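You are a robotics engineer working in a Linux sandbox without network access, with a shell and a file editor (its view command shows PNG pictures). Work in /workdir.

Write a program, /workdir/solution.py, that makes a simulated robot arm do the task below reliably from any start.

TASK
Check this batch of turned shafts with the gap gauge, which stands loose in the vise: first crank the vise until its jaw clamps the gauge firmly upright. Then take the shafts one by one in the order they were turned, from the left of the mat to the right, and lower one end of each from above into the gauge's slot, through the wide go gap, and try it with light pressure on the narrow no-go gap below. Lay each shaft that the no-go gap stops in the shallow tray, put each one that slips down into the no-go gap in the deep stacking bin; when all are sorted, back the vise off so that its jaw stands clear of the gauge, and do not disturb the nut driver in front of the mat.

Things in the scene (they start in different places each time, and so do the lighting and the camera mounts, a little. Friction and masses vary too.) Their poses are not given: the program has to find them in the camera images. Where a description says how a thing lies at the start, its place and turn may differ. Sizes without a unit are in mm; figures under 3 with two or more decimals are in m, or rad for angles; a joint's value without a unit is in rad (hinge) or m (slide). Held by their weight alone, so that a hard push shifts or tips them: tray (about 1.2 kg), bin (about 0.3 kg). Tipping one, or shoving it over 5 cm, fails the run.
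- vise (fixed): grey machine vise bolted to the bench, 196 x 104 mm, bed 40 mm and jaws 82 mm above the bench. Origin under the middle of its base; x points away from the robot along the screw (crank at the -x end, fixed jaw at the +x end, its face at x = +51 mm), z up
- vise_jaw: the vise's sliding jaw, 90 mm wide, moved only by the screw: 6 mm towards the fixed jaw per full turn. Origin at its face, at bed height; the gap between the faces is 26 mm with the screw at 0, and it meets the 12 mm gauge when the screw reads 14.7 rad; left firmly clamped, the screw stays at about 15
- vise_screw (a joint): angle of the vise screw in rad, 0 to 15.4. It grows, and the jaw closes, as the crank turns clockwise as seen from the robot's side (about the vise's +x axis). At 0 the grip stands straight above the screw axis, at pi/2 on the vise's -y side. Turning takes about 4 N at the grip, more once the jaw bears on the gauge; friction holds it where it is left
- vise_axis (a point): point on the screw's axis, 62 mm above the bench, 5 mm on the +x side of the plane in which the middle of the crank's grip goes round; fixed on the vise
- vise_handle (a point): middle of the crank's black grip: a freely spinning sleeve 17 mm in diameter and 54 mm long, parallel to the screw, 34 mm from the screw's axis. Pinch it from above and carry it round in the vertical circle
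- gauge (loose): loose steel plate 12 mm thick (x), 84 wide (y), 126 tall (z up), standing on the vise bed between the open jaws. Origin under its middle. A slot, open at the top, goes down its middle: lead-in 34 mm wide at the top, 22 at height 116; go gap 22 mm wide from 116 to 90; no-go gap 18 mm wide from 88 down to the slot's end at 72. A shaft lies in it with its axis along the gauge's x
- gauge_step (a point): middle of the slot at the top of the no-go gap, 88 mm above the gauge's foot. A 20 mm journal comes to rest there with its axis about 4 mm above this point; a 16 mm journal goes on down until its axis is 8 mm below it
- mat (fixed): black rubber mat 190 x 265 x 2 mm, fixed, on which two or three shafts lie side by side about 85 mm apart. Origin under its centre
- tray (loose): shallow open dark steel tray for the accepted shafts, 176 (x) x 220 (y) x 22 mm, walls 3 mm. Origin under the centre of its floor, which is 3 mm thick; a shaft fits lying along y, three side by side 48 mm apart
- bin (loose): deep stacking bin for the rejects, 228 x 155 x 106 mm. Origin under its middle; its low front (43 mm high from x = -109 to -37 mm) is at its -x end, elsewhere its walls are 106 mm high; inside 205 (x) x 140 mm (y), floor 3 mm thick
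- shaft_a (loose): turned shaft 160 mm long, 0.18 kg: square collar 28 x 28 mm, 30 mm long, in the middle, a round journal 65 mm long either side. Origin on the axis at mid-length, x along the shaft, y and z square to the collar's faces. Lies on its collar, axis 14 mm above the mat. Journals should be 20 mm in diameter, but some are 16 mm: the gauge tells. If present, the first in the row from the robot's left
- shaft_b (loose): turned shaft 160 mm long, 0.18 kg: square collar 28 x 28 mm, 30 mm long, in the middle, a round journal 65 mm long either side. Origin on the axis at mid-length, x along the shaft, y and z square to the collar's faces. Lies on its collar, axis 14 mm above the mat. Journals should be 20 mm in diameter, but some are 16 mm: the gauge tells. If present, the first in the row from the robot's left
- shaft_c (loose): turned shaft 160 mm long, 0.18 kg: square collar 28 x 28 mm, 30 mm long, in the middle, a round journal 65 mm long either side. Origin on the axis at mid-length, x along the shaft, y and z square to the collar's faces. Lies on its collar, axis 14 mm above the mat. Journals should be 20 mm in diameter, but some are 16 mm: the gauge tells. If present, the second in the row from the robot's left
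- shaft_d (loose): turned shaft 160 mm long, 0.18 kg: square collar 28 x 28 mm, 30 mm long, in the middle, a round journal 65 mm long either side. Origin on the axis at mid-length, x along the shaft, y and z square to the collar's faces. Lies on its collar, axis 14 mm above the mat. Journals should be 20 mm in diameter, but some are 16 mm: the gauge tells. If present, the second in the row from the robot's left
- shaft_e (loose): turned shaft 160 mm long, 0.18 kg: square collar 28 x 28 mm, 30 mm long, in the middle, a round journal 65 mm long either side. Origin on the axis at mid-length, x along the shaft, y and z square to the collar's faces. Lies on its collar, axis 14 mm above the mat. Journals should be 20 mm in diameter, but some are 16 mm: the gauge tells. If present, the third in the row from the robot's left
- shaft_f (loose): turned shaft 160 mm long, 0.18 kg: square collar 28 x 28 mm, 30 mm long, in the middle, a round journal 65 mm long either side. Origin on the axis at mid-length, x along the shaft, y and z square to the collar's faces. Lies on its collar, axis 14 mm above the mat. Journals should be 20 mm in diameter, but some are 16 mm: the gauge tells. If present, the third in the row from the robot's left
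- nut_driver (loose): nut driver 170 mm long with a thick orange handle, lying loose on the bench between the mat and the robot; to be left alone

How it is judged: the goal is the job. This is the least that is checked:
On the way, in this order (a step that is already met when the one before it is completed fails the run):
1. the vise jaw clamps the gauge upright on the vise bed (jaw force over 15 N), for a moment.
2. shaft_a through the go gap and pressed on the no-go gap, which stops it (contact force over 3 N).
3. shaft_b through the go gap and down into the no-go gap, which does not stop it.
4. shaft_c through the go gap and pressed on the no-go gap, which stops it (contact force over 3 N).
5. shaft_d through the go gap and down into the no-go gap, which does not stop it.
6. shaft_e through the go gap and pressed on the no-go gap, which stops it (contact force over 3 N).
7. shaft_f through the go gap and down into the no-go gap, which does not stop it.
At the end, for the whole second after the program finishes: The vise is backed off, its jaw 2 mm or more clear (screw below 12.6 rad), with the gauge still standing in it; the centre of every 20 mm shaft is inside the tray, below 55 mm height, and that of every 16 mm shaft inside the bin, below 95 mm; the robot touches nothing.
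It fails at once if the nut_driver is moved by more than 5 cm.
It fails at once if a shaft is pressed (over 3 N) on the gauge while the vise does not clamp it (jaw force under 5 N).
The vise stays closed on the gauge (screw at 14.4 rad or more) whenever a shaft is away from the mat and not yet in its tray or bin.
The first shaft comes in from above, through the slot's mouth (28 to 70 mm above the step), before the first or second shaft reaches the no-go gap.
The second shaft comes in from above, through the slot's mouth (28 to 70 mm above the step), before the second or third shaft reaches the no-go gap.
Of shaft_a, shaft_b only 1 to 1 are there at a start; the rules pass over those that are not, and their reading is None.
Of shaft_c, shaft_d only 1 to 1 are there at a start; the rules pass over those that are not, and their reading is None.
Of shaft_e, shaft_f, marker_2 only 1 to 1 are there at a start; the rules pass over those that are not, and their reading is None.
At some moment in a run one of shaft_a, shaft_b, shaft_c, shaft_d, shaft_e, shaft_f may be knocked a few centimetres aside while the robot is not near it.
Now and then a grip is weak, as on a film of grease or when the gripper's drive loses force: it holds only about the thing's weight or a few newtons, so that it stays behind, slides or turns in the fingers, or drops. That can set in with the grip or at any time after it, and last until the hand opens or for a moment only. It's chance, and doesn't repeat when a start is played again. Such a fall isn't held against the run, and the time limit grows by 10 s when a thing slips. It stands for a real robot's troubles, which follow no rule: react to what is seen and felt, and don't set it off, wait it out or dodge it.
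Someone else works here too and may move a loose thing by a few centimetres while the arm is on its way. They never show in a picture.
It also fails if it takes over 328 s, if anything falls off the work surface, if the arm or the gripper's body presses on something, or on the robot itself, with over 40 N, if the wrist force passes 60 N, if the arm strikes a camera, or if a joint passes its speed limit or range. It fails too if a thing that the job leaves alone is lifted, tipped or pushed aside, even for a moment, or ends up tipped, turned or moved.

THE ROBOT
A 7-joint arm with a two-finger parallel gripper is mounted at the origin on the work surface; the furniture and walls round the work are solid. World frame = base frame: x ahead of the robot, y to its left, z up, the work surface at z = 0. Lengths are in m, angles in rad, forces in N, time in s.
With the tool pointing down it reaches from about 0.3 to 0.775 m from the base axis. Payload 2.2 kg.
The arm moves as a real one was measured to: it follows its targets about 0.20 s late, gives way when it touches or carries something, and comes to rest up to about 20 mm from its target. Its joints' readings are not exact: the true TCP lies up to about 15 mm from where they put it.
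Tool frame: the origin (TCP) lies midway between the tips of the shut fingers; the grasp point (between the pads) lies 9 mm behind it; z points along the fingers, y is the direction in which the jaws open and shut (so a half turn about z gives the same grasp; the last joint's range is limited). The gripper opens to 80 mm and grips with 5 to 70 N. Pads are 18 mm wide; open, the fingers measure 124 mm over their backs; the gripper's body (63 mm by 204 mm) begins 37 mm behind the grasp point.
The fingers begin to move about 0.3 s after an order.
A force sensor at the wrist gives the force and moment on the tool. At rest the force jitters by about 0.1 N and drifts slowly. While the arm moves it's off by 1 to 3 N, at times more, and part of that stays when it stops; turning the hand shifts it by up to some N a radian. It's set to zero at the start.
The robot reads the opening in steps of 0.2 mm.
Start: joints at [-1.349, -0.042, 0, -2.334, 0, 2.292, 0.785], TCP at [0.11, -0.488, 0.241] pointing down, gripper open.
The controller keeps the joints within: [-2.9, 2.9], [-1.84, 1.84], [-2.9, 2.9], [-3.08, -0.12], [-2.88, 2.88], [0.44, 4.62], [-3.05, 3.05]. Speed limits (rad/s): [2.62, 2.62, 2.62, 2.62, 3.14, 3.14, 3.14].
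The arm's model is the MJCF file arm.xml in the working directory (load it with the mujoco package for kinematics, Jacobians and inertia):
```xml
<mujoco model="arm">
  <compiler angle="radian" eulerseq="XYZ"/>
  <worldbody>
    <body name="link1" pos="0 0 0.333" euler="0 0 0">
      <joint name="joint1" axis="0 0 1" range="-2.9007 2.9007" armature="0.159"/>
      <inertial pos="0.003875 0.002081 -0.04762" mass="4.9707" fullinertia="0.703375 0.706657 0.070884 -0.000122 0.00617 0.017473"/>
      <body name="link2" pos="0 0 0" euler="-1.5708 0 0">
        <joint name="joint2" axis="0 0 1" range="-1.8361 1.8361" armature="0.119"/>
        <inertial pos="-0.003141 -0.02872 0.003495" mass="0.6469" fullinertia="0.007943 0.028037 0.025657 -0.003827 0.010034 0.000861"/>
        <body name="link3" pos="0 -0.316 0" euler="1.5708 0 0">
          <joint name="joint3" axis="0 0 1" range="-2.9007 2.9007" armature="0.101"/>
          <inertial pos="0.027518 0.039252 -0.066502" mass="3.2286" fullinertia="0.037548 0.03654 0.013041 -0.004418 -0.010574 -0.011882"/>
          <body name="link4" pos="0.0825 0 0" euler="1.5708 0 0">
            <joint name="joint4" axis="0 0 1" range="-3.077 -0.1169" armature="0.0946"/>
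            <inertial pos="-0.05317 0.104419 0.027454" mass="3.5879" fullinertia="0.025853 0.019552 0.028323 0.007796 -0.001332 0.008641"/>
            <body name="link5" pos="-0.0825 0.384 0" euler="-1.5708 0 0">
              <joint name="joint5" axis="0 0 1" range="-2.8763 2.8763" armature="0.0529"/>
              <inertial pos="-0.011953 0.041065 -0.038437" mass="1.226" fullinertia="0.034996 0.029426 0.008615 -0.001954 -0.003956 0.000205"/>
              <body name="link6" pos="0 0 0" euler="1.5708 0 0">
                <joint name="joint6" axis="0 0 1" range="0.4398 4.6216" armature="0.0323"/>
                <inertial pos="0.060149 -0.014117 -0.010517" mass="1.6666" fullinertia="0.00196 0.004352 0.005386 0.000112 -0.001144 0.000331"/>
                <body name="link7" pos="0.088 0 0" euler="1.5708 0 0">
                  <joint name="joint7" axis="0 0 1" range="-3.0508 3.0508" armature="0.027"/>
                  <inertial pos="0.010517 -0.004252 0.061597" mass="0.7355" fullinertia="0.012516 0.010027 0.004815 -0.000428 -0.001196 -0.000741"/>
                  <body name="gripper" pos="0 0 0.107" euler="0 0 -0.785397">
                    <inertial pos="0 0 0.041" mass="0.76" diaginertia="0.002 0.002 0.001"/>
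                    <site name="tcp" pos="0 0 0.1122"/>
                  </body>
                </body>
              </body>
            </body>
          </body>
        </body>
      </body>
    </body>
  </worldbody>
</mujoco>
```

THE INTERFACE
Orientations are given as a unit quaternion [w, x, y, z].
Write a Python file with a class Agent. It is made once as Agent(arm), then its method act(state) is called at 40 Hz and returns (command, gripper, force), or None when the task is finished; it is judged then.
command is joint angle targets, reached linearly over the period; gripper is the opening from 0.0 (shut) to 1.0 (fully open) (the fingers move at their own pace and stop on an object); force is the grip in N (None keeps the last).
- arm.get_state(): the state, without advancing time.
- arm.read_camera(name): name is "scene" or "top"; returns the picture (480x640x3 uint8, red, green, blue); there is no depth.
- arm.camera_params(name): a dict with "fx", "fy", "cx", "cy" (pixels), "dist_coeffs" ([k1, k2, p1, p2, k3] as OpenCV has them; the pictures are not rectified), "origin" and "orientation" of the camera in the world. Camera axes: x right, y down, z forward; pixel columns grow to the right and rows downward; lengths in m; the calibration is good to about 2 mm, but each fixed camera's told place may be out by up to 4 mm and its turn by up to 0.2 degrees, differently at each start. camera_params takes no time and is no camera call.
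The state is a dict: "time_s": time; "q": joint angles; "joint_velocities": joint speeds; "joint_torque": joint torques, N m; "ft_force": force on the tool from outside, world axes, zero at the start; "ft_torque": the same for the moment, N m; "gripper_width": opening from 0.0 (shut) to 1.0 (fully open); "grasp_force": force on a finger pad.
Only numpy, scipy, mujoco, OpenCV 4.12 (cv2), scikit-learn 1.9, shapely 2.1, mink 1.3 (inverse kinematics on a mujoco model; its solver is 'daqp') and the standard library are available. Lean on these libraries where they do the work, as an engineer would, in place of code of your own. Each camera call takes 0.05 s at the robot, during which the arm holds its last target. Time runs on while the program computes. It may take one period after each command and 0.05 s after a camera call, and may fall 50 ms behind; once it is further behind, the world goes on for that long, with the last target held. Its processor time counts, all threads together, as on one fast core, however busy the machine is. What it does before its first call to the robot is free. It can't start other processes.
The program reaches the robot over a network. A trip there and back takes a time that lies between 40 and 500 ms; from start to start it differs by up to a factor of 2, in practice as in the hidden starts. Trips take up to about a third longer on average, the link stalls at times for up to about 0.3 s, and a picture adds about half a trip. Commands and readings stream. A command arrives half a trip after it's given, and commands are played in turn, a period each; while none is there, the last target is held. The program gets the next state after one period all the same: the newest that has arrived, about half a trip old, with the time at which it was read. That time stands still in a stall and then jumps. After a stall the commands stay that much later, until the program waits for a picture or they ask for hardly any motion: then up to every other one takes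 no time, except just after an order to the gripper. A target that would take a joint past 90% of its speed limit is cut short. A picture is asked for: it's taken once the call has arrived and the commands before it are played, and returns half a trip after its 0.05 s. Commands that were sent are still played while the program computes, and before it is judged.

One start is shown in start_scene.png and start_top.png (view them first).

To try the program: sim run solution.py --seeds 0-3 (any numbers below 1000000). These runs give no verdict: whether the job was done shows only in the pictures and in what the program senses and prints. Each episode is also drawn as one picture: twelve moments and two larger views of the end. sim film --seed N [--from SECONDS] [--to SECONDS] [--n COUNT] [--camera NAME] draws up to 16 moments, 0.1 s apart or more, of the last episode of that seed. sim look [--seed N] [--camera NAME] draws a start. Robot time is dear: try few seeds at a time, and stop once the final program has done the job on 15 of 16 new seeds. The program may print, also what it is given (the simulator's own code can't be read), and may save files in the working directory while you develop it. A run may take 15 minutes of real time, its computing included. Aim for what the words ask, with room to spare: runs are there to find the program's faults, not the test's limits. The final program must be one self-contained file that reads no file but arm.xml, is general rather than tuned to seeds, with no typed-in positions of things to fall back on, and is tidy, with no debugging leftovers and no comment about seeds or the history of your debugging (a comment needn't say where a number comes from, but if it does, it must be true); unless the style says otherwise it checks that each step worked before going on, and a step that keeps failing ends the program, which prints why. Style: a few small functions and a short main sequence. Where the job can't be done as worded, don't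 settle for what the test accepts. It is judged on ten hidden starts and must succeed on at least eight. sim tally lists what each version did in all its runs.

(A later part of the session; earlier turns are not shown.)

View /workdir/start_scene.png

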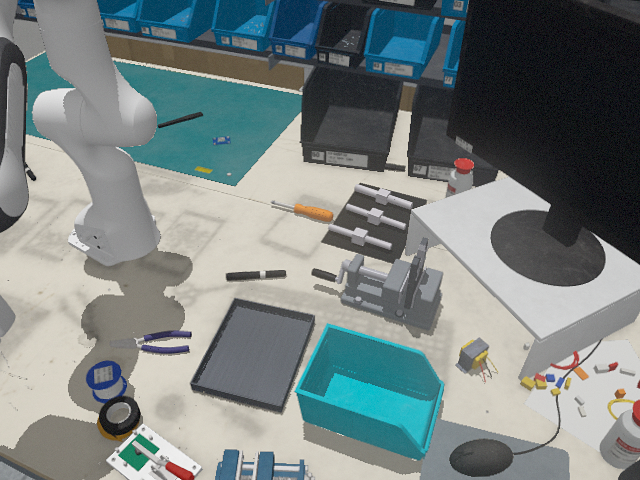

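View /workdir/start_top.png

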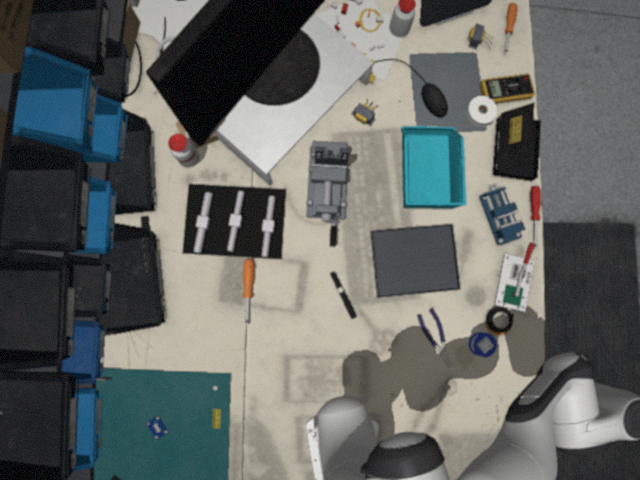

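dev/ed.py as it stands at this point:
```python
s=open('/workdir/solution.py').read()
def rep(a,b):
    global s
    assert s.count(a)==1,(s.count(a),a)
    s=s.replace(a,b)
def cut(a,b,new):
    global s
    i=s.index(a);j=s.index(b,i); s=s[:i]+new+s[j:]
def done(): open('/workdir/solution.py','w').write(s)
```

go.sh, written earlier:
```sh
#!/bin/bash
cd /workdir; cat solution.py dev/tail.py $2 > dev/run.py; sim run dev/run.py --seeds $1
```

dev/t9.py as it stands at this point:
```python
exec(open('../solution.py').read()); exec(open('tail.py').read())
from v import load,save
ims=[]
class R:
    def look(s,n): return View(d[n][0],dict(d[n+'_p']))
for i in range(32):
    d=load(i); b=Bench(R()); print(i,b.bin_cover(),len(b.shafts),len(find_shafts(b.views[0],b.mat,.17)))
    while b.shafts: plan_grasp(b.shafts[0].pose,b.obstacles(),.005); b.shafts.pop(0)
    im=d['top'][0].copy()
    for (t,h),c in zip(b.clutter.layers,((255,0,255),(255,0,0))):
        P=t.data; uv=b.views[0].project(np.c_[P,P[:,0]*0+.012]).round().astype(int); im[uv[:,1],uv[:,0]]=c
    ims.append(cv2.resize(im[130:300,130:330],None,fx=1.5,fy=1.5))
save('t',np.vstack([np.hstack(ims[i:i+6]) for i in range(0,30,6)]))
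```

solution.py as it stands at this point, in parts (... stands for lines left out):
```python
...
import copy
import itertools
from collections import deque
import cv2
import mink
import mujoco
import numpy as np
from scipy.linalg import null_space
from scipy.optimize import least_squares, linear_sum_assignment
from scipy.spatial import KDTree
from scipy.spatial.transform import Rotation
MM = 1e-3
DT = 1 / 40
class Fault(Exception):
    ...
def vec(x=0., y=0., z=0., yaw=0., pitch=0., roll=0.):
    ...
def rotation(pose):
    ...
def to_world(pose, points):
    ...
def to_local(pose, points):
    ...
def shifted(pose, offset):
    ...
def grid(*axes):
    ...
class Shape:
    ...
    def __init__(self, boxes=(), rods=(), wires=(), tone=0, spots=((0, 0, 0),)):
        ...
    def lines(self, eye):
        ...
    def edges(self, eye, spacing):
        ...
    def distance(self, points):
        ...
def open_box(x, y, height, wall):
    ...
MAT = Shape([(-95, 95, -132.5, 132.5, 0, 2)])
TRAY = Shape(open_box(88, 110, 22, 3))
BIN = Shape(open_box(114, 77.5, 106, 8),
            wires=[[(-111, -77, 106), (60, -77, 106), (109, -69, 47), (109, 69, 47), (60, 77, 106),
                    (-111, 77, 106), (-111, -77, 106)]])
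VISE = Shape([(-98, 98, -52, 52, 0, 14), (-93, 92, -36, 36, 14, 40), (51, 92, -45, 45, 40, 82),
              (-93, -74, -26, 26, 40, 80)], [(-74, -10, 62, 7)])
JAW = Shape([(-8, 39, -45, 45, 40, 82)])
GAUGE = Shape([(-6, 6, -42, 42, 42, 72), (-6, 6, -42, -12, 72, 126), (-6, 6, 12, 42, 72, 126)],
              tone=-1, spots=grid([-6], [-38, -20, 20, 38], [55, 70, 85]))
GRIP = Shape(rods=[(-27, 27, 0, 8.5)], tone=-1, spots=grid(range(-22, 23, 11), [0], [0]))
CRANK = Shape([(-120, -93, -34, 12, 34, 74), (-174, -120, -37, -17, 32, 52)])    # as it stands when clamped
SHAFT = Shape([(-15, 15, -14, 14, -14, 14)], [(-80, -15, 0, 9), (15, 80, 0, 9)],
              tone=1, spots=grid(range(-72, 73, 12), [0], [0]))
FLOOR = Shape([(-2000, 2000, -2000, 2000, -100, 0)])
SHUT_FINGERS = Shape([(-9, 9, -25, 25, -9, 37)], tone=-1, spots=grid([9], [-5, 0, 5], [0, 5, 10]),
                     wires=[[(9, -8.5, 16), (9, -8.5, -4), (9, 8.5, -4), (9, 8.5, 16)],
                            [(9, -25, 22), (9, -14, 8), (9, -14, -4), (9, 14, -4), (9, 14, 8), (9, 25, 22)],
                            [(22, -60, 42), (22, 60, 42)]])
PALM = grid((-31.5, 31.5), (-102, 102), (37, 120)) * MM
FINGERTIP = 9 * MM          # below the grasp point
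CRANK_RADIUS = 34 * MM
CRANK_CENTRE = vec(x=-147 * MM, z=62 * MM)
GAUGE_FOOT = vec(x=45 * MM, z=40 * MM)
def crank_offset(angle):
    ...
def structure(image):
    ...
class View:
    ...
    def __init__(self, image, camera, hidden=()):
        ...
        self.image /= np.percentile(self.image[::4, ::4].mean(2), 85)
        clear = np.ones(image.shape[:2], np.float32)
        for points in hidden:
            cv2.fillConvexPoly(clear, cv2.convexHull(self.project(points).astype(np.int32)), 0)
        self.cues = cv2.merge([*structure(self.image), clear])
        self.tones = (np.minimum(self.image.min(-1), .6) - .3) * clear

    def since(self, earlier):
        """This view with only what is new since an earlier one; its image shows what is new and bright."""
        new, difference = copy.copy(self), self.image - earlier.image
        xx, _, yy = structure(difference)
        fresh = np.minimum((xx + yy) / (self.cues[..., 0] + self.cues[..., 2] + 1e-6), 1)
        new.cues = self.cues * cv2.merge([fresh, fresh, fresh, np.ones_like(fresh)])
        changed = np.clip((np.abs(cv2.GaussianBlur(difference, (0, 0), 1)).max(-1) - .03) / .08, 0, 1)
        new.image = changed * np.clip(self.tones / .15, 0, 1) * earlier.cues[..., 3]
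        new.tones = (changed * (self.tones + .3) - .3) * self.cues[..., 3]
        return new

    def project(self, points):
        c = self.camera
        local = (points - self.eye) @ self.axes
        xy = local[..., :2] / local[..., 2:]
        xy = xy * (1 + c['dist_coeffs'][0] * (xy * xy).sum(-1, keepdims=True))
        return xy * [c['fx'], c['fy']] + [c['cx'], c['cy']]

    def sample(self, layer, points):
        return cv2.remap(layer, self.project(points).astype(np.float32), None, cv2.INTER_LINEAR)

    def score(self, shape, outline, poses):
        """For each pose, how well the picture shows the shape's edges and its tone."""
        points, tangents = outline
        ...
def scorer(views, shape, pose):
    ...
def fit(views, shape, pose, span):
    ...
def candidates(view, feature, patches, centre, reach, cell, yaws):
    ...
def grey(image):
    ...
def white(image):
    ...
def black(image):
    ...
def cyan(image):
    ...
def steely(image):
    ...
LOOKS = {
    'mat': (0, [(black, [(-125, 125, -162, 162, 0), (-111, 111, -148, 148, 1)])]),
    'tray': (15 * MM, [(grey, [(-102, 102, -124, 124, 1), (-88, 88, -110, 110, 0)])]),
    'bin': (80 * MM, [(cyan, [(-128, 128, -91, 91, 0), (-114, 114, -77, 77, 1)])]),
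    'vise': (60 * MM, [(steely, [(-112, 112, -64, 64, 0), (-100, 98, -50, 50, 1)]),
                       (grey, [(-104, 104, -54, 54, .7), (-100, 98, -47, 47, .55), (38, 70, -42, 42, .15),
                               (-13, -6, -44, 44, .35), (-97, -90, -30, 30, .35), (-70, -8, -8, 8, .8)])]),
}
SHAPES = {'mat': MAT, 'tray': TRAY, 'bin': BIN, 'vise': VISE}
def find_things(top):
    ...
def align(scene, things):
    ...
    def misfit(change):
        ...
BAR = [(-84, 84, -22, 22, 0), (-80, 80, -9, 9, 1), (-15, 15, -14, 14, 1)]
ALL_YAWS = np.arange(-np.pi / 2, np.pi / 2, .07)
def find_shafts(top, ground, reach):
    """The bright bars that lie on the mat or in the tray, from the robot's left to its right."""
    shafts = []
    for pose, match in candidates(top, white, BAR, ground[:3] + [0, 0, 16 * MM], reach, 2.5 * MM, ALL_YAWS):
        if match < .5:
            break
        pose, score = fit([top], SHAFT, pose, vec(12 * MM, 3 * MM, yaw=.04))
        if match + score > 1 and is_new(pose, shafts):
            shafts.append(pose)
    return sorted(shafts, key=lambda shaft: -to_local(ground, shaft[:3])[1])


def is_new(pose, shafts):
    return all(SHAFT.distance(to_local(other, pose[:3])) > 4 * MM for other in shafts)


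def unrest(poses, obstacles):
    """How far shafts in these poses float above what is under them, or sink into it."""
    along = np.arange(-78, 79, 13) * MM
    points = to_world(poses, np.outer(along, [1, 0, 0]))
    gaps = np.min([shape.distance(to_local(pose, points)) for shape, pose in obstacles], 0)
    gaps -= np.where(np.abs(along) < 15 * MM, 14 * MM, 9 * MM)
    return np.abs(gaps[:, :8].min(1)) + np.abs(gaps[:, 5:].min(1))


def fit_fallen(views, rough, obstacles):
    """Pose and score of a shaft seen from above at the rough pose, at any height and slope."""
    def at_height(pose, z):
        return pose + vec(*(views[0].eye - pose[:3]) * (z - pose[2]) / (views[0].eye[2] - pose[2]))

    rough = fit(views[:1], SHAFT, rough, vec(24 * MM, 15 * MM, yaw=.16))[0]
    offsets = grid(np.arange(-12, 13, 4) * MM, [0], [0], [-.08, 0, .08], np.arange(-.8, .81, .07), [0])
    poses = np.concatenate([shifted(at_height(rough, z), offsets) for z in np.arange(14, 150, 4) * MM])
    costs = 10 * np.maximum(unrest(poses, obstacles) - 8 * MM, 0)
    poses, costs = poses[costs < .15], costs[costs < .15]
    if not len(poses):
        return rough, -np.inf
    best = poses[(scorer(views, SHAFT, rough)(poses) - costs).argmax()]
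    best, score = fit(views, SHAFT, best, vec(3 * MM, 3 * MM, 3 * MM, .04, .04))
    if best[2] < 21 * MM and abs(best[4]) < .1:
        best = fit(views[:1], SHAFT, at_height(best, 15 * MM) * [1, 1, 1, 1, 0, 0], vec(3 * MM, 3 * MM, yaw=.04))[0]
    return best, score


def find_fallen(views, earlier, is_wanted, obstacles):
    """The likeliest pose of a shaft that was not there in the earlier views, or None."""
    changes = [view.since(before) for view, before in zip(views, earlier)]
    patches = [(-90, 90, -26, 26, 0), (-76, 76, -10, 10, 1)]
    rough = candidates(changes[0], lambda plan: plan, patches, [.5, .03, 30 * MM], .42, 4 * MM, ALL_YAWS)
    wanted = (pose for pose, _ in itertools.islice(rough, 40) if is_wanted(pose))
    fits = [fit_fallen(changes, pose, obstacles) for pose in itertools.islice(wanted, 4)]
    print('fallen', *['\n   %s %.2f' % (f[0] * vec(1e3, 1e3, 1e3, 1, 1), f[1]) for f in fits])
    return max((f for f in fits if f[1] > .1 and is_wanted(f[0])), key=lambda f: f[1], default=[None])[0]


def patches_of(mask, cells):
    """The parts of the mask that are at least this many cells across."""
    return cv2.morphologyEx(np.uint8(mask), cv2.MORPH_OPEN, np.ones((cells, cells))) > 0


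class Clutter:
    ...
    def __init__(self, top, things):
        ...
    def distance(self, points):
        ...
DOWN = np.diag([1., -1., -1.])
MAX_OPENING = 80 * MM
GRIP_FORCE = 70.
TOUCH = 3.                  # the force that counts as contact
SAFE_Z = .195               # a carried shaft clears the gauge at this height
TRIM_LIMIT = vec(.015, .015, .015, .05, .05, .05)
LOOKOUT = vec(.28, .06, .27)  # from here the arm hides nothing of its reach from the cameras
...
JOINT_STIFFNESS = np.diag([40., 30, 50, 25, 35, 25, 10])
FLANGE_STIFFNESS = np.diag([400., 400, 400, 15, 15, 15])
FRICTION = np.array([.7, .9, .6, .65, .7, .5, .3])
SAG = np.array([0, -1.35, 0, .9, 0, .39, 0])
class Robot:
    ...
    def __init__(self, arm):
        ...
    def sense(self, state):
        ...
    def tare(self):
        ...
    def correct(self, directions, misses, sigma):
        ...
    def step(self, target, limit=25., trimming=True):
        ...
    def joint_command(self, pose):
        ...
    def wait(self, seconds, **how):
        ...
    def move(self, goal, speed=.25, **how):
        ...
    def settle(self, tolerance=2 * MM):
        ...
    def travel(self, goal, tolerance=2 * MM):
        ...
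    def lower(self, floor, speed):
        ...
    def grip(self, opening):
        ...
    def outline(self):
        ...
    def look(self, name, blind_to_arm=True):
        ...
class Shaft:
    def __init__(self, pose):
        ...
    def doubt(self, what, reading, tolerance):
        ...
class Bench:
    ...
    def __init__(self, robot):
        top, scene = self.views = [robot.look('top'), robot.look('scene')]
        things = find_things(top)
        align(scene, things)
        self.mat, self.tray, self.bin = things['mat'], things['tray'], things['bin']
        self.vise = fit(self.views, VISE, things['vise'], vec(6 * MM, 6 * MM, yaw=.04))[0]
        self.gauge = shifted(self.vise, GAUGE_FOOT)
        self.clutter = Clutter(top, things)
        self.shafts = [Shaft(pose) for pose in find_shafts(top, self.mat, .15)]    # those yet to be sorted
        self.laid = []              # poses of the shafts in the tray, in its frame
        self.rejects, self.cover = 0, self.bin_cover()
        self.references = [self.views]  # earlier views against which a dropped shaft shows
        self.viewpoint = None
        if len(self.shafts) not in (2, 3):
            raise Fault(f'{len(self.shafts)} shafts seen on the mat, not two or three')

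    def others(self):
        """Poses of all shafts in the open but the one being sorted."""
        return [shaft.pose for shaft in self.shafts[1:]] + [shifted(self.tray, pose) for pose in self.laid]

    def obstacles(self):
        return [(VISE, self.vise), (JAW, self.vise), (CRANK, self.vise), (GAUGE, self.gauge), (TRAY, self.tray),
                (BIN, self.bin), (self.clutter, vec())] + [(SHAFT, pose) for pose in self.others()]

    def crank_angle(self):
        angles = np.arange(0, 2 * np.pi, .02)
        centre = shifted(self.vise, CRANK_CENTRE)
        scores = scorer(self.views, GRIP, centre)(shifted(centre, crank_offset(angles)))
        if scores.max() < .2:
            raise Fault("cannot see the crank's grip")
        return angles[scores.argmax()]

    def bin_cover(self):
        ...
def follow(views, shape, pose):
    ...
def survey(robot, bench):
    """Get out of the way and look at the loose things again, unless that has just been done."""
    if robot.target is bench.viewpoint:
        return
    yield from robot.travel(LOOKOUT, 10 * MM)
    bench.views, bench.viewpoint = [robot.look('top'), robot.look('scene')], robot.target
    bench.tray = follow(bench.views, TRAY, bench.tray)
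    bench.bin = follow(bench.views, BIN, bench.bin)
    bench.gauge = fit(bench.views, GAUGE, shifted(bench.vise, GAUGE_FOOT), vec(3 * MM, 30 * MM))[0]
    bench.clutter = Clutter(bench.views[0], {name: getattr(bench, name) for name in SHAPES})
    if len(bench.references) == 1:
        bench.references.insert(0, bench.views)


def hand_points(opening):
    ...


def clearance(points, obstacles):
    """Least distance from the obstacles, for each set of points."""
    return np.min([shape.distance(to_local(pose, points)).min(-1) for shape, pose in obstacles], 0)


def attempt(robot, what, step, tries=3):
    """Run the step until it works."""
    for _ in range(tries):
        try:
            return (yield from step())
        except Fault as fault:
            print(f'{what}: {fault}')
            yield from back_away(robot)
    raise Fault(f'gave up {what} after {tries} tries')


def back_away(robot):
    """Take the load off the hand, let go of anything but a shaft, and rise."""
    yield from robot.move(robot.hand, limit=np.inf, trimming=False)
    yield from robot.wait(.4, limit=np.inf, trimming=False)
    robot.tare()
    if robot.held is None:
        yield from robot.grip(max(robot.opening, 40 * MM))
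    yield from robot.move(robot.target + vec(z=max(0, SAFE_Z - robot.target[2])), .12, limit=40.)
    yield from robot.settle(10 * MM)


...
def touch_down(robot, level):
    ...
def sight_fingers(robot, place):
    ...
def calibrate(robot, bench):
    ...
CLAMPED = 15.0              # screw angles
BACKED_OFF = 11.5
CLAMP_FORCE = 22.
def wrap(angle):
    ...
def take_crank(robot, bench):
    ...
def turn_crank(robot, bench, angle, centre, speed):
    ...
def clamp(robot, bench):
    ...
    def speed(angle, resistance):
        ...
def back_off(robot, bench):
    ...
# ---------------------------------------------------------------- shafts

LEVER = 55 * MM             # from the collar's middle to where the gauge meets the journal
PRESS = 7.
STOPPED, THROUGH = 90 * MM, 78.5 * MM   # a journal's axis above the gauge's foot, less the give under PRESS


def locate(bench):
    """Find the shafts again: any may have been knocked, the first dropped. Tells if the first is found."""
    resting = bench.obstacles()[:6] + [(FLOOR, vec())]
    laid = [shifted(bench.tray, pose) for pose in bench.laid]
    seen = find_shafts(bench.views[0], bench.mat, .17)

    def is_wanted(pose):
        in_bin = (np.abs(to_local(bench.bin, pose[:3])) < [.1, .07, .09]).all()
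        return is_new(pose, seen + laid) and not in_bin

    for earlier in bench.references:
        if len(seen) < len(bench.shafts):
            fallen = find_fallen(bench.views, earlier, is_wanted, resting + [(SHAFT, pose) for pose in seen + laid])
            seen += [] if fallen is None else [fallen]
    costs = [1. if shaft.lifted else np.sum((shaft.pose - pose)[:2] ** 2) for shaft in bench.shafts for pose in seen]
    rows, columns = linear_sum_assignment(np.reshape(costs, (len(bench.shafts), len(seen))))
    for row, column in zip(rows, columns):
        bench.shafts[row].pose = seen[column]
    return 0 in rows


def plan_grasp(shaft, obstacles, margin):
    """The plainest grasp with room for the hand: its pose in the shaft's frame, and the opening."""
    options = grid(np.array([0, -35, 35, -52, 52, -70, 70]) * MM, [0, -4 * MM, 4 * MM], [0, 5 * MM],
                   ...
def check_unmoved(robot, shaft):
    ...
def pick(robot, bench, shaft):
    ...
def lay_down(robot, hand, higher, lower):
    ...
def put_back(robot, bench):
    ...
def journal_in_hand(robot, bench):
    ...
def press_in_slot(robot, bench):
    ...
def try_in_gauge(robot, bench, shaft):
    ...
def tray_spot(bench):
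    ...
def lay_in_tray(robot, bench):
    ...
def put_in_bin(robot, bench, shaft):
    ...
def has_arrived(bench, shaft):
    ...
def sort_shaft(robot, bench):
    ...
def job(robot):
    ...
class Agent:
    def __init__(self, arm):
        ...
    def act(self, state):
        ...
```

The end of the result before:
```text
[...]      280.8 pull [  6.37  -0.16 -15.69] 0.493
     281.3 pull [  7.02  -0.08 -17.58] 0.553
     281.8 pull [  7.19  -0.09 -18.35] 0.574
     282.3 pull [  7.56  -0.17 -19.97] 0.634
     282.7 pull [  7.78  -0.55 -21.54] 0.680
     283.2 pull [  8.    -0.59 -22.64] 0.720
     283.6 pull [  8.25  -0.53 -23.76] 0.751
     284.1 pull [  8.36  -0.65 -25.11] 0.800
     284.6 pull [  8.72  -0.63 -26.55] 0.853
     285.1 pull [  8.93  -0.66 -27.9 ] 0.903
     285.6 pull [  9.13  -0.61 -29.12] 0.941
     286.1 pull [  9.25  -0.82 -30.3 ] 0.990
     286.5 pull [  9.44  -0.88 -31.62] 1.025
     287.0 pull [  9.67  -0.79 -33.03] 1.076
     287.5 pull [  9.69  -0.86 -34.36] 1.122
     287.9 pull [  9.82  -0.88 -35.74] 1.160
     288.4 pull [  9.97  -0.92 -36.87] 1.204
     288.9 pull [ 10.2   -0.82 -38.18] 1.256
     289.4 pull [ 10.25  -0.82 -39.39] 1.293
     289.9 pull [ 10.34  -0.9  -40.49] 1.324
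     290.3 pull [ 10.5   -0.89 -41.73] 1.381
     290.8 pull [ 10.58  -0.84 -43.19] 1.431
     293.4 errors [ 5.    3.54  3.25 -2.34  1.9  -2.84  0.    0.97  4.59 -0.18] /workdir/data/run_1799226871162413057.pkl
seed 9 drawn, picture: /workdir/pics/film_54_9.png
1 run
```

```bash
cd /workdir/dev && cat > x4.py <<'E'

def job(robot):
    bench = Bench(robot)
    yield from calibrate(robot, bench)
    yield from clamp(robot, bench)
    robot.opening = 0.
    g = shifted(bench.gauge, vec(y=58*MM, z=108*MM, yaw=-np.pi/2))
    side = rotation(bench.gauge)[:,1]
    yield from robot.travel(g+vec(z=30*MM)); yield from robot.move(g,.03,limit=8.); yield from robot.settle()
    for T in (80,130,180,240):
        while robot.state['time_s'] < T: yield from robot.wait(1)
        robot.tare(); p0=None; rows=[]
        for k in range(1200):
            yield from robot.step(robot.target-vec(*side*.008*DT),limit=55.,trimming=False)
            f=robot.force@side; p=-(robot.hand[:3]@side)*1e3
            if p0 is None and f>2: p0=p
            if p0 is not None:
                rows.append('%.1f:%.1f'%(f,p-p0))
                if f>30 or p-p0>4: break
        print('push',*rows[::14],rows[-1],robot.force)
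        yield from robot.move(g,.05,limit=60.,trimming=False); yield from robot.settle()
        if p-p0>4: break
E
./go.sh 9 dev/x4.py | cut -c1-500
```

```text
seed 9: ran (94.22 s, 3.38 s of it while the program computed)
  peaks (forces smoothed over 0.04 s; joint_speed as a share of its limit): {'wrist_N': 30.35, 'joint_speed': 0.67}; upsets: ['tray was moved 22 mm at 4.5 s', 'shaft_d knocked at 37.9 s']
  printed:
       0.0 DIAMETERS [19.5, 16.5]
       9.2 touch 2.826
      11.9 sight [0.4  9.72] 0.462
      13.8 sight [-0.34  1.47] 0.329
      17.3 sight [ 1.84 -3.19] 0.504
      46.5 centre [0.   1.01 1.62]
      51.6 clamp 14.905 14.766
      90.5 push 2.1:0.0 3.4:0.1 4.7:0.2 5.8:0.2 7.1:0.3 8.2:0.4 9.2:0.4 10.4:0.5 11.7:0.6 12.6:0.6 13.7:0.7 14.9:0.8 16.0:0.8 17.1:0.9 18.2:1.0 19.2:1.0 20.3:1.1 21.2:1.2 22.2:1.2 23.4:1.3 24.4:1.5 25.5:1.5 26.3:1.8 27.6:1.8 28.7:2.3 29.2:3.2 29.8:4.3 [-4.42 29.73  4.44]
      92.7 errors [ 5.3   3.18  3.31 -3.    2.06 -2.65  0.    1.2   4.87 -0.17] /workdir/data/run_1799227048118569396.pkl
seed 9 drawn, picture: /workdir/pics/film_55_9.png
1 run
```

```bash
cd /workdir/dev && sed -i 's/(80,130,180,240)/(190,)/; s/rows\[::14\]/rows[::8]/' x4.py && ./go.sh 9 dev/x4.py | cut -c1-700 | tail -5
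```

```text
      51.6 clamp 14.916 14.786
     199.1 push 2.1:0.0 2.8:0.1 3.5:0.1 4.1:0.1 4.7:0.2 5.6:0.2 6.2:0.3 7.0:0.3 7.6:0.4 8.4:0.4 8.9:0.4 9.5:0.5 10.3:0.5 10.7:0.5 11.4:0.6 12.0:0.6 12.8:0.7 13.3:0.7 14.0:0.7 14.7:0.8 15.3:0.8 16.0:0.9 16.6:0.9 17.1:0.9 17.8:1.0 18.4:1.0 19.0:1.1 19.7:1.1 20.1:1.3 20.7:1.3 21.6:1.3 21.8:1.6 22.5:1.6 23.2:1.7 23.7:2.2 24.0:2.8 24.5:3.5 24.8:4.1 [-5.27 24.68  3.81]
     200.9 errors [ 2.33  5.24  2.83  1.16 -0.11 -0.28  0.   -0.87  7.18 -0.41] /workdir/data/run_1799227334246538710.pkl
seed 9 drawn, picture: /workdir/pics/film_56_9.png
1 run
```

```bash
cd /workdir/dev && python - <<'E'
import pickle,glob,numpy as np
for key,a in (('72859224',58.5),('13417678',53.5),('05829605',127)):
    L,P,O=pickle.load(open(glob.glob('../data/run_*%s*'%key)[0],'rb'))
    print(*['%.0f:%.1f'%(l['hand'][2]*1e3,l['gripper_width']*80) for l in L if a<l['time_s']<a+4.5][::6])
L,P,O=pickle.load(open(glob.glob('../data/run_*05829605*')[0],'rb'))
print(*['%.1f z%.0f %s w%.0f\n'%(l['time_s'],l['hand'][2]*1e3,l['force'].round(1),l['gripper_width']*80) for l in L if 122<l['time_s']<131][::10])
E
```

```text
22:40.1 22:40.1 22:40.1 21:40.1 21:36.6 21:30.3 21:30.3 21:30.3 21:30.3 21:30.3 21:30.3 21:30.3 21:30.3 21:30.3 21:30.3 21:30.3 22:30.3 31:30.3 54:30.3 89:30.3 123:30.3 157:30.3 179:30.3 192:30.3 195:30.3 191:30.3 190:30.3 190:30.3 193:30.3 197:30.3
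23:48.0 23:48.0 22:48.0 22:45.8 22:31.5 22:30.0 22:30.0 22:30.0 22:30.0 22:30.0 22:30.0 22:30.0 22:30.0 22:30.0 22:30.0 23:30.0 30:30.0 51:30.0 83:30.0 121:30.0 153:30.0 177:30.0 191:30.0 194:30.0 192:30.0 189:30.0 189:30.0 191:36.2 195:39.8 197:39.9
21:48.0 21:48.0 21:48.0 21:48.0 21:48.0 21:45.3 21:33.2 21:28.4 21:28.4 21:28.4 21:28.4 21:28.4 21:28.2 21:28.4 23:28.4 46:28.4 90:28.4 153:28.4 194:28.4 201:28.4 196:28.4 195:28.4 192:28.4 192:28.4 191:28.4 191:28.4 191:28.4 192:28.4 192:28.4 191:28.4 191:28.4
122.0 z251 [-0.   1.7  0.5] w47
 122.2 z221 [ 1.7 -0.4  1. ] w48
 122.5 z169 [2.4 1.1 0.8] w48
 122.8 z99 [ 1.6  1.2 -2.1] w48
 123.0 z73 [ 1.6  1.4 -1.7] w48
 123.3 z75 [ 1.5  1.7 -0.6] w48
 123.5 z79 [ 1.5  1.7 -0.6] w48
 123.8 z81 [ 1.4  1.6 -0.6] w48
 124.0 z81 [-0.  -0.  -0.1] w48
 124.3 z81 [ 0.1 -0.2  0. ] w48
 124.5 z67 [0.3 0.2 0.6] w48
 124.8 z47 [-0.5 -0.1 -0.4] w48
 124.8 z44 [-0.6  0.1  0.1] w48
 125.3 z44 [0.  0.  0.2] w48
 125.5 z41 [ 0.1  0.1 -0. ] w48
 125.8 z36 [0.4 0.3 0. ] w48
 126.0 z31 [0.  0.3 0.3] w48
 126.3 z26 [ 0.  -0.1 -0.1] w48
 126.5 z21 [ 0.2 -0.2  0.1] w48
 126.8 z21 [0.3 0.  0.2] w48
 127.0 z21 [ 0.1 -0.1 -0. ] w48
 127.3 z21 [-0.  -0.   0.3] w48
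 127.5 z21 [-0.   0.   0.1] w48
 127.8 z21 [-0.1  0.1  0.1] w45
 128.0 z21 [ 0.2 -0.3  0.2] w28
 128.2 z21 [-0.  -0.3  0.2] w28
 128.5 z21 [ 0.3 -0.2  0.2] w28
 128.7 z21 [2.7 1.  4.1] w28
 129.0 z21 [0.2 0.2 0.4] w28
 129.2 z46 [-0.1  0.  -3. ] w28
 129.5 z135 [-0.3 -0.4 -2.2] w28
 129.8 z199 [0.6 0.3 1.5] w28
 130.0 z196 [-0.1 -0.7 -2.2] w28
 130.2 z193 [-0.1 -0.8 -1.4] w28
 130.3 z192 [-0.6 -2.3 -1.9] w28
 130.8 z191 [-3.4 -2.5 -1.7] w28
```

```bash
cd /workdir/dev && python - <<'E'
from ed import *
cut("def attempt(","def back_away",'''def attempt(robot, what, step, tries=3):
    """Run the step until it works."""
    for tried in range(tries):
        try:
            if tried:
                yield from back_away(robot)
            return (yield from step())
        except Fault as fault:
            print(f'{what}: {fault}')
    yield from back_away(robot)
    raise Fault(f'gave up {what} after {tries} tries')


''')
cut("    def since(","    def project",'''    def since(self, earlier):
        """This view with only what is new since an earlier one; its image shows new, bright steel."""
        new, difference = copy.copy(self), self.image - earlier.image
        xx, _, yy = structure(difference)
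        fresh = np.minimum((xx + yy) / (self.cues[..., 0] + self.cues[..., 2] + 1e-6), 1)
        new.cues = self.cues * cv2.merge([fresh, fresh, fresh, np.ones_like(fresh)])
        changed = np.clip((np.abs(cv2.GaussianBlur(difference, (0, 0), 1)).max(-1) - .03) / .08, 0, 1)
        changed *= np.clip(.4 + 1.5 * steely(cv2.GaussianBlur(self.image, (0, 0), 1)), 0, 1)
        new.image = changed * np.clip(self.tones / .15, 0, 1) * earlier.cues[..., 3]
        new.tones = (changed * (self.tones + .3) - .3) * self.cues[..., 3]
        return new

''')
rep('''    def sample(self, layer''','''    def at_height(self, pose, z):
        """The pose slid along the line of sight to the given height."""
        return pose + vec(*(self.eye - pose[:3]) * (z - pose[2]) / (self.eye[2] - pose[2]))

    def sample(self, layer''')
rep('''    def at_height(pose, z):
        return pose + vec(*(views[0].eye - pose[:3]) * (z - pose[2]) / (views[0].eye[2] - pose[2]))

''','''    at_height = views[0].at_height
''')
rep("is_new(pose, shafts):\n            shafts.append","is_new(top, pose, shafts):\n            shafts.append")
cut("def is_new(","def unrest",'''def is_new(top, pose, shafts):
    """Whether the pose, as seen from above, lies along none of the shafts."""
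    return not any(SHAFT.distance(to_local(other, top.at_height(pose, other[2])[:3])) < 4 * MM
                   and abs(np.sin(pose[3] - other[3])) < .4 for other in shafts)


''')
rep("[.5, .03, 30 * MM], .42,","[.5, .1, 30 * MM], .44,")
cut("def locate(","    costs = [1.",'''def locate(bench):
    """Find the shafts again: any may have been knocked, the first dropped. Tells if the first is found."""
    top = bench.views[0]
    laid = [shifted(bench.tray, pose) for pose in bench.laid]
    seen = find_shafts(top, bench.mat, .17)
    if len(seen) >= len(bench.shafts):
        bench.reference = bench.views

    def is_wanted(pose):
        in_bin = (np.abs(to_local(bench.bin, pose[:3])) < [.1, .07, .09]).all()
        return is_new(top, pose, seen + laid) and not in_bin and np.hypot(*pose[:2]) > .28

    while len(seen) < len(bench.shafts):
        supports = bench.furniture() + [(FLOOR, vec())] + [(SHAFT, pose) for pose in seen + laid]
        fallen = find_fallen(bench.views, bench.reference, is_wanted, supports)
        if fallen is None:
            break
        seen.append(fallen)
''')
rep("        self.references = [self.views]  # earlier views against which a dropped shaft shows\n","        self.reference = self.views     # the last views with all shafts on the mat\n")
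rep("""    if len(bench.references) == 1:
        bench.references.insert(0, bench.views)
""","")
cut("    def obstacles(self):","    def crank_angle",'''    def furniture(self):
        return [(VISE, self.vise), (JAW, self.vise), (CRANK, self.vise), (GAUGE, self.gauge),
                (TRAY, self.tray), (BIN, self.bin)]

    def obstacles(self):
        return self.furniture() + [(self.clutter, vec())] + [(SHAFT, pose) for pose in self.others()]

''')
done()
E
cat > b8.py <<'E'
import pickle,glob,time,sys
exec(open('../solution.py').read())
np.set_printoptions(precision=2,suppress=True,linewidth=200)
def case(key,tref,t,n,laid=False):
    L,P,O=pickle.load(open(glob.glob('../data/run_*%s*'%key)[0],'rb'))
    sc=[p for p in P if p['name']=='scene'][-1]['cam']
    def pair(t):
        i=min((i for i,p in enumerate(P) if p['name']=='top'),key=lambda i:abs(P[i]['t']-t))
        return [View(P[i]['im'],P[i]['cam'],P[i]['outline']),View(P[i+1]['im'],sc,P[i+1]['outline'])]
    class R:
        def look(s,n): return View(P[n=='scene']['im'],dict(P[n=='scene']['cam']),P[0]['outline'])
    b=Bench(R()); b.reference=pair(tref); b.views=pair(t); b.tray=follow(b.views,TRAY,b.tray); b.bin=follow(b.views,BIN,b.bin)
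    b.shafts=b.shafts[-n:]; b.shafts[0].lifted=True
    b.laid=[np.r_[to_local(b.tray,p[:3]),(p-b.tray)[3:]] for p in find_shafts(b.views[0],b.tray,.07)]
    t0=time.process_time(); ok=locate(b); print('==',key,t,ok,b.shafts[0].pose*1e3,'%.1fs'%(time.process_time()-t0))
    b.clutter=Clutter(b.views[0],{n:getattr(b,n) for n in SHAPES})
    try: plan_grasp(b.shafts[0].pose,b.obstacles(),.005)
    except Fault as f: print(f)
    return b
if __name__=='__main__':
    for c in (('72859224',0,46,2),('05829605',87,116,3),('05829605',166,183,2),('27345157',45,74,3),('13417678',45,64,2),('21819715',145,145,1)): case(*c)
E
python b8.py
```

```text
fallen 
   [423.59 417.51  15.     0.23   0.     0.  ] 0.36 
   [423.77 417.58  15.     0.22   0.     0.  ] 0.36 
   [620.69  -1.81 123.59   1.32   0.28   0.  ] -0.03 
   [423.56 417.59  15.     0.22   0.     0.  ] 0.36
== 72859224 46 True [423.77 417.58  15.   223.2    0.     0.  ] 4.4s
grasp [423.77 417.58  15.   223.2    0.     0.  ] 5.614555759332506 [  0.   0.   5.   0.   0. 250.] 0.04
fallen 
   [423.14   4.76  15.     0.3    0.     0.  ] 0.16 
   [396.06  -7.18  15.     0.37   0.     0.  ] 0.30 
   [422.67   3.87  15.     0.33   0.     0.  ] 0.16 
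   [396.13  -7.29  15.     0.37   0.     0.  ] 0.30
== 05829605 116 True [396.06  -7.18  15.   365.2    0.     0.  ] 5.2s
grasp [396.06  -7.18  15.   365.2    0.     0.  ] 5.312361171108448 [  0.   4.   5.   0.   0. 120.] 0.048
fallen 
   [520.31 -19.49  15.     0.14   0.     0.  ] 0.19 
   [521.22 -19.36  15.     0.14   0.     0.  ] 0.19 
   [521.23 -19.58  15.     0.14   0.     0.  ] 0.19 
   [521.36 -19.42  15.     0.14   0.     0.  ] 0.17
== 05829605 183 True [521.23 -19.58  15.   137.2    0.     0.  ] 4.8s
grasp [521.23 -19.58  15.   137.2    0.     0.  ] 0.8337163862160956 [-70.  -4.   5.   0.   0. 250.] 0.038000000000000006
fallen 
   [542.93  24.69  88.52  -0.11  -0.06   0.  ] 0.38 
   [543.01  24.64  88.52  -0.12  -0.06   0.  ] 0.38 
   [543.02  24.68  88.39  -0.11  -0.06   0.  ] 0.38 
   [542.6   24.69  90.15  -0.1    0.01   0.  ] 0.38
== 27345157 74 True [ 543.02   24.68   88.39 -112.8   -62.      0.  ] 5.0s
grasp [ 543.02   24.68   88.39 -112.8   -62.      0.  ] 10.317438306015116 [ 0.  0.  0.  0. 62.  0.] 0.048
fallen 
   [475.33 476.21  15.     0.22   0.     0.  ] 0.37 
   [475.39 476.15  15.     0.22   0.     0.  ] 0.37 
   [475.39 476.19  15.     0.22   0.     0.  ] 0.37 
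   [470.54 473.35  19.83   0.35   0.11   0.  ] 0.29
== 13417678 64 True [475.39 476.15  15.   221.2    0.     0.  ] 4.3s
grasp [475.39 476.15  15.   221.2    0.     0.  ] -0.27485035248905887 [-35.  -4.   5.   0.   0. 250.] 0.030000000000000002
== 21819715 145 True [ 433.91  353.84   16.   -166.8     0.      0.  ] 0.3s
grasp [ 433.91  353.84   16.   -166.8     0.      0.  ] 20.0 [0. 0. 0. 0. 0. 0.] 0.048
```

```bash
cd /workdir/dev && python - <<'E'
from ed import *
cut("    fits = [fit_fallen(changes","def patches_of",'''    best, best_score = None, .1
    for pose in itertools.islice(wanted, 5):
        pose, score = fit_fallen(changes, pose, obstacles)
        print('fallen', pose * 1e3, score)
        if score > best_score and is_wanted(pose):
            best, best_score = pose, score
        if best_score > .28:
            break
    return best


''')
done()
E
./go.sh 12-15 dev/drop.py 2>&1 | cut -c1-260 | grep -v "hover\|sight\|touch\|spot\|centre"
```

```text
seed 12: ran (174.02 s, 46.5 s of it while the program computed)
  peaks (forces smoothed over 0.04 s; joint_speed as a share of its limit): {'wrist_N': 26.79, 'joint_speed': 0.66}; upsets: ['shaft_b knocked at 14.7 s']
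  printed:
       0.0 DIAMETERS [18.0, 18.0]
      45.2 clamp 8.628 14.806
      45.2 fallen [ 633.46  400.76   15.   -610.8     0.      0.  ] 0.245
      45.2 fallen [ 633.41  400.74   15.   -606.8     0.      0.  ] 0.246
      45.2 fallen [ 630.84  399.04   23.11 -638.8  -112.      0.  ] 0.249
      45.2 fallen [ 676.12  -47.98  117.62 1553.2   460.      0.  ] 0.009
      45.2 fallen [ 680.58   -1.65  107.08 1269.2   272.      0.  ] 0.003
      45.2 grasp [ 630.84  399.04   23.11 -638.8  -112.      0.  ] 15.757 [  0.   0.   0.   0. 112.   0.] 0.048
      54.6 sorting a shaft: the hand bumped into something
      60.5 fallen [ 633.22  400.68   15.   -608.8     0.      0.  ] 0.246
      60.5 fallen [ 631.16  399.5    21.11 -620.8   -60.      0.  ] 0.247
      60.5 fallen [ 630.59  399.19   22.95 -640.8  -112.      0.  ] 0.249
      60.5 fallen [ 675.99  -47.72  117.84 1553.2   466.      0.  ] 0.010
      60.5 fallen [ 677.88   -1.35  110.39 1347.2   216.      0.  ] 0.011
      60.5 grasp [ 630.59  399.19   22.95 -640.8  -112.      0.  ] 18.178 [  0.   0.   0.   0. 112.   0.] 0.048
      71.6 sorting a shaft: the hand bumped into something
      76.6 fallen [ 631.27  399.37   21.12 -628.8   -76.      0.  ] 0.248
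      76.6 fallen [ 631.29  399.42   21.12 -626.8   -80.      0.  ] 0.248
      76.6 fallen [ 630.93  399.16   22.66 -636.8  -108.      0.  ] 0.249
      76.6 fallen [ 676.65  -46.9   120.73 1557.2   496.      0.  ] 0.013
      76.6 fallen [ 677.92   -1.9   110.79 1347.2   212.      0.  ] 0.011
      76.6 grasp [ 630.93  399.16   22.66 -636.8  -108.      0.  ] 15.606 [  0.   0.   0.   0. 108.   0.] 0.048
      86.2 sorting a shaft: the hand bumped into something
      92.3 fallen [ 631.27  399.37   21.12 -628.8   -76.      0.  ] 0.247
      92.3 fallen [ 631.29  399.42   21.12 -622.8   -70.      0.  ] 0.247
      92.3 fallen [ 630.64  398.99   23.11 -636.8  -112.      0.  ] 0.249
      92.3 fallen [ 675.21  -46.71  121.71 1535.2   510.      0.  ] 0.013
      92.3 fallen [ 683.31   -3.51   89.86 1457.2  -120.      0.  ] 0.067
      92.3 grasp [ 630.64  398.99   23.11 -636.8  -112.      0.  ] 18.272 [  0.   0.   0.   0. 112.   0.] 0.048
     101.7 sorting a shaft: the hand bumped into something
     107.5 fallen [ 631.24  399.58   21.11 -628.8   -78.      0.  ] 0.248
     107.5 fallen [ 633.4   400.64   15.   -606.8     0.      0.  ] 0.247
     107.5 fallen [ 630.93  399.16   22.66 -636.8  -108.      0.  ] 0.250
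     107.5 fallen [ 676.73  -46.26  118.35 1565.2   480.      0.  ] 0.011
     107.5 fallen [ 683.53   -4.14   90.57 1457.2  -120.      0.  ] 0.064
     107.5 grasp [ 630.93  399.16   22.66 -636.8  -108.      0.  ] 20.000 [  0.   0.   0.   0. 108.   0.] 0.048
     117.3 sorting a shaft: the hand bumped into something
     123.2 fallen [ 631.27  399.37   21.12 -628.8   -76.      0.  ] 0.247
     123.2 fallen [ 633.38  400.61   15.   -608.8     0.      0.  ] 0.246
     123.2 fallen [ 630.81  399.23   22.66 -638.8  -108.      0.  ] 0.248
     123.2 fallen [ 676.43  -46.3   116.54 1551.2   428.      0.  ] 0.010
     123.2 fallen [ 683.28   -4.05   90.5  1453.2  -120.      0.  ] 0.066
     123.2 grasp [ 630.81  399.23   22.66 -638.8  -108.      0.  ] 20.000 [  0.   0.   0.   0. 108.   0.] 0.048
     134.2 sorting a shaft: the hand bumped into something
     140.0 fallen [ 631.27  399.37   21.12 -626.8   -76.      0.  ] 0.247
     140.0 fallen [ 631.29  399.42   21.12 -626.8   -80.      0.  ] 0.247
     140.0 fallen [ 630.84  399.04   23.11 -638.8  -112.      0.  ] 0.249
     140.0 fallen [ 676.42  -45.98  115.82 1547.2   420.      0.  ] 0.010
     140.0 fallen [ 680.53   -1.82  107.11 1275.2   268.      0.  ] 0.004
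     140.0 grasp [ 630.84  399.04   23.11 -638.8  -112.      0.  ] 20.000 [  0.   0.   5.   0. 112.   0.] 0.048
     152.2 sorting a shaft: the hand bumped into something
     158.1 fallen [ 631.27  399.37   21.12 -628.8   -76.      0.  ] 0.247
     158.1 fallen [ 631.16  399.5    21.11 -630.8   -80.      0.  ] 0.247
     158.1 fallen [ 630.59  399.19   22.95 -640.8  -112.      0.  ] 0.249
     158.1 fallen [ 676.53  -46.61  116.72 1551.2   424.      0.  ] 0.009
     158.1 fallen [ 683.4    -3.99   90.3  1455.2  -124.      0.  ] 0.065
     158.1 grasp [ 630.59  399.19   22.95 -640.8  -112.      0.  ] 20.000 [  0.   0.   0.   0. 112.   0.] 0.048
     170.0 sorting a shaft: the hand bumped into something
     172.6 Stopped: gave up sorting a shaft after 8 tries
     172.6 errors [ 3.96  2.98  2.87 -4.23  1.35 -3.12  0.   -0.79  5.43  0.05] /workdir/data/run_1799227713073802349.pkl
seed 13: ran (208.76 s, 15.61 s of it while the program computed)
  peaks (forces smoothed over 0.04 s; joint_speed as a share of its limit): {'wrist_N': 26.57, 'joint_speed': 0.68}; upsets: ['tray was moved 32 mm at 4.0 s', 'shaft_a knocked at 46.8 s']
  printed:
       0.0 DIAMETERS [19.5, 19.5]
      47.3 clamp 8.623 14.886
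      47.3 fallen [  310.55  -235.17    24.49 -1504.8    -54.       0.  ] 0.124
      47.3 fallen [525.45 479.57  15.   173.2    0.     0.  ] 0.434
      47.3 grasp [525.45 479.57  15.   173.2    0.     0.  ] 4.000 [-70.  -4.   5.   0.   0. 250.] 0.030
      59.7 width 1.801 [  4.69   4.88  10.06  -3.36 -17.16  11.52]
      59.7 sorting a shaft: the fingers closed on nothing
      68.1 fallen [  310.15  -233.9     24.45 -1504.8    -64.       0.  ] 0.124
      68.1 fallen [ 527.9   474.07   15.   -168.8     0.      0.  ] 0.420
      68.1 grasp [ 527.9   474.07   15.   -168.8     0.      0.  ] 4.178 [ 35.  -4.   5.   0.   0. 250.] 0.038
      81.7 width 18.458 [ 0.36  0.71  1.13  0.45 -1.1   1.86]
      81.7 sorting a shaft: this grip is only good for laying the shaft back on the mat
      86.0 DROP at [ 538.99  383.54  195.26 -120.48   -1.71   22.33]
      87.3 sorting a shaft: the shaft slipped out of the fingers
      93.9 grasp [493.96 341.73  16.    17.2    0.     0.  ] 5.129 [35.  0.  0.  0.  0.  0.] 0.038
     103.8 width 18.758 [ 0.25  0.23  0.89 -0.34 -0.02  0.06]
     103.8 sorting a shaft: this grip is only good for laying the shaft back on the mat
     113.0 laid True [ 0.36  0.11 -0.09 -0.19 -0.47  0.44]
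     118.3 grasp [ 497.91  382.33   16.   -132.8     0.      0.  ] 20.000 [0. 0. 0. 0. 0. 0.] 0.048
     127.8 width 27.461 [ 0.27  0.19  0.95 -0.4   0.03 -0.08]
     131.0 inhand [-6.75  0.   -0.07] -0.006 0.153
     138.6 height 89.761 [-2.07  0.48  6.75] [  1.     1.23 -57.29]
     141.1 inhand [-6.32 -0.    0.43] -0.026 0.145
     141.1 GOOD
     144.8 tray [ 0.49 -0.72  0.    2.    0.    0.  ]
     149.4 laid True [-0.61  0.61  0.61 -0.51 -0.01  0.6 ]
     154.1 in tray 1
     154.1 grasp [508.92 291.88  16.   -54.8    0.     0.  ] 20.000 [0. 0. 0. 0. 0. 0.] 0.048
     163.5 width 27.461 [ 0.4   0.27  1.12  0.12 -0.5   0.04]
     166.2 inhand [-8.85  0.    1.  ] -0.006 0.162
     173.5 height 89.974 [-2.08  0.87  6.65] [  1.05   1.66 -56.9 ]
     176.0 inhand [-7.5  -0.   -0.71] 0.006 0.167
     176.0 GOOD
     180.0 tray [ 0.33 -0.43  0.   -2.    0.    0.  ]
     181.6 DROP at [  389.79  -246.95   130.84 -1521.11    -1.84     0.54]
     182.9 sorting a shaft: the shaft slipped out of the fingers
     189.2 in tray 2
     206.2 open 11.483
     206.2 errors [ 6.94  2.79  4.38 -3.79  2.21 -3.05 -0.    0.2   0.84 -0.13] /workdir/data/run_1799227698844885211.pkl
seed 14: ran (211.37 s, 9.47 s of it while the program computed)
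  peaks (forces smoothed over 0.04 s; joint_speed as a share of its limit): {'wrist_N': 27.38, 'joint_speed': 0.68}; upsets: ['shaft_c knocked at 46.0 s']
  printed:
       0.0 DIAMETERS [17.0, 20.5]
      49.4 clamp 14.910 14.846
      49.4 grasp [ 457.67  389.69   16.   -156.8     0.      0.  ] 9.649 [0. 0. 0. 0. 0. 0.] 0.048
      59.4 width 27.461 [ 0.23  0.34  0.84 -0.61 -0.7   0.71]
      62.4 inhand [-4.2   0.    2.89] -0.010 0.188
      71.4 height 78.058 [-1.48 -0.21  6.94] [  3.31   0.43 -69.1 ]
      72.2 DROP at [591.12  76.89 120.66 152.31  -2.94  -0.38]
      73.7 sorting a shaft: the shaft slipped out of the fingers
      79.3 fallen [546.64  67.42  89.32 151.2   -8.     0.  ] 0.387
      79.3 grasp [546.64  67.42  89.32 151.2   -8.     0.  ] 12.902 [0. 0. 0. 0. 8. 0.] 0.048
      88.5 width 27.761 [ 0.96  0.23  0.63  0.89 -0.65  0.3 ]
      88.5 sorting a shaft: this grip is only good for laying the shaft back on the mat
      98.1 laid True [ 0.13  0.16  1.39 -0.13 -0.1   0.57]
     103.4 grasp [ 474.11  388.47   16.   -160.8     0.      0.  ] 12.154 [0. 0. 0. 0. 0. 0.] 0.048
     113.2 width 27.461 [ 0.43  0.48  1.36 -0.5  -0.65  0.72]
     116.5 inhand [-4.35  0.    1.39] -0.006 0.189
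     125.3 height 77.972 [-1.81  0.57  7.36] [  3.2   -0.6  -68.67]
     128.0 inhand [-3.9   0.    2.14] -0.006 0.190
     128.0 REJECT
     130.6 bin [-0.45  0.75  0.   14.    0.    0.  ]
     138.3 cover 0.000 0.277
     138.3 grasp [ 417.61  333.25   16.   -106.8     0.      0.  ] 20.000 [0. 0. 0. 0. 0. 0.] 0.048
     147.9 width 27.461 [ 0.29  0.44  1.25 -0.52 -1.    0.7 ]
     148.9 DROP at [ 426.35  340.04  183.43 -106.42   -5.2     3.79]
     150.3 sorting a shaft: the shaft slipped out of the fingers
     155.9 grasp [488.46 260.56  16.   151.2    0.     0.  ] 20.000 [0. 0. 0. 0. 0. 0.] 0.048
     165.3 width 27.461 [ 0.21  0.34  0.87  0.8  -0.8   0.  ]
     168.0 inhand [-4.35 -0.    0.73] 0.008 0.198
     175.6 height 90.024 [-2.54  0.46  7.02] [  1.14   0.8  -57.1 ]
     178.1 inhand [-3.75  0.    1.07] 0.010 0.197
     178.1 GOOD
     182.3 tray [-0.13 -0.46  0.   -6.    0.    0.  ]
     187.3 laid True [-0.31  0.19  0.53  0.43 -0.2   0.35]
     192.6 in tray 1
     208.6 open 11.623
     208.6 errors [ 7.38  2.62  6.21 -2.99  1.54 -3.1   0.   -3.78  5.07 -0.22] /workdir/data/run_1799227681472096335.pkl
seed 15: ran (205.45 s, 23.12 s of it while the program computed)
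  peaks (forces smoothed over 0.04 s; joint_speed as a share of its limit): {'wrist_N': 28.55, 'joint_speed': 0.69}; upsets: ['shaft_f knocked at 33.0 s']
  printed:
       0.0 DIAMETERS [16.5, 16.0, 16.0]
      50.4 clamp 14.929 14.786
      50.4 fallen [  578.45   220.25    15.   -1352.8      0.       0.  ] 0.399
      50.4 grasp [520.84 423.45  16.    63.2    0.     0.  ] 16.982 [-35.   0.   0.   0.   0.   0.] 0.038
      59.7 sorting a shaft: the hand came down on something
      66.2 fallen [  578.4    220.11    15.   -1354.8      0.       0.  ] 0.400
      66.2 grasp [520.84 423.45  16.    63.2    0.     0.  ] 13.986 [-35.   0.   0.   0.   0.   0.] 0.038
      75.9 sorting a shaft: the hand came down on something
      82.7 fallen [  578.35   220.69    15.   -1352.8      0.       0.  ] 0.399
      82.7 grasp [520.84 423.45  16.    63.2    0.     0.  ] 16.982 [-35.   0.   0.   0.   0.   0.] 0.038
      92.2 sorting a shaft: the hand came down on something
      98.7 fallen [  578.53   220.58    15.   -1358.8      0.       0.  ] 0.399
      98.7 grasp [520.84 423.45  16.    63.2    0.     0.  ] 16.982 [-35.   0.   0.   0.   0.   0.] 0.038
     107.9 sorting a shaft: the hand came down on something
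     114.5 fallen [  578.42   220.4     15.   -1356.8      0.       0.  ] 0.400
     114.5 grasp [520.84 423.45  16.    63.2    0.     0.  ] 17.039 [-35.   0.   5.   0. 300.   0.] 0.038
     129.4 width 11.855 [ 2.67  0.38  5.78  0.22 -3.58  6.38]
     129.4 sorting a shaft: the fingers closed on nothing
     138.4 fallen [  578.45   220.25    15.   -1352.8      0.       0.  ] 0.400
     138.4 grasp [521.11 424.21  16.    49.2    0.     0.  ] 17.039 [-35.   0.   5.   0. 300.   0.] 0.038
     152.7 width 11.855 [ 2.78  1.56  5.62  0.22 -5.82  7.94]
     152.7 sorting a shaft: the fingers closed on nothing
     161.8 fallen [  578.42   220.4     15.   -1356.8      0.       0.  ] 0.400
     161.8 grasp [520.33 425.42  16.     1.2    0.     0.  ] 13.669 [-35.   0.   5.   0. 300.   0.] 0.038
     176.8 width 12.755 [ 2.24  1.25  5.02  0.01 -4.13  6.91]
     176.8 sorting a shaft: this grip is only good for laying the shaft back on the mat
     187.4 laid True [ 0.85  0.61  8.17  3.94 -1.77  3.8 ]
     192.5 fallen [  578.37   220.26    15.   -1352.8      0.       0.  ] 0.400
     192.5 grasp [501.14 417.26  16.    25.2    0.     0.  ] 18.155 [0. 0. 0. 0. 0. 0.] 0.048
     201.0 sorting a shaft: the hand came down on something
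     203.8 Stopped: gave up sorting a shaft after 8 tries
     203.8 errors [ 5.04  2.28  2.99 -5.75  1.68 -3.66  0.   -1.94  6.03  0.16] /workdir/data/run_1799227744821814177.pkl
seed 12 drawn, picture: /workdir/pics/film_60_12.png
seed 13 drawn, picture: /workdir/pics/film_60_13.png
seed 14 drawn, picture: /workdir/pics/film_60_14.png
seed 15 drawn, picture: /workdir/pics/film_60_15.png
4 run
```

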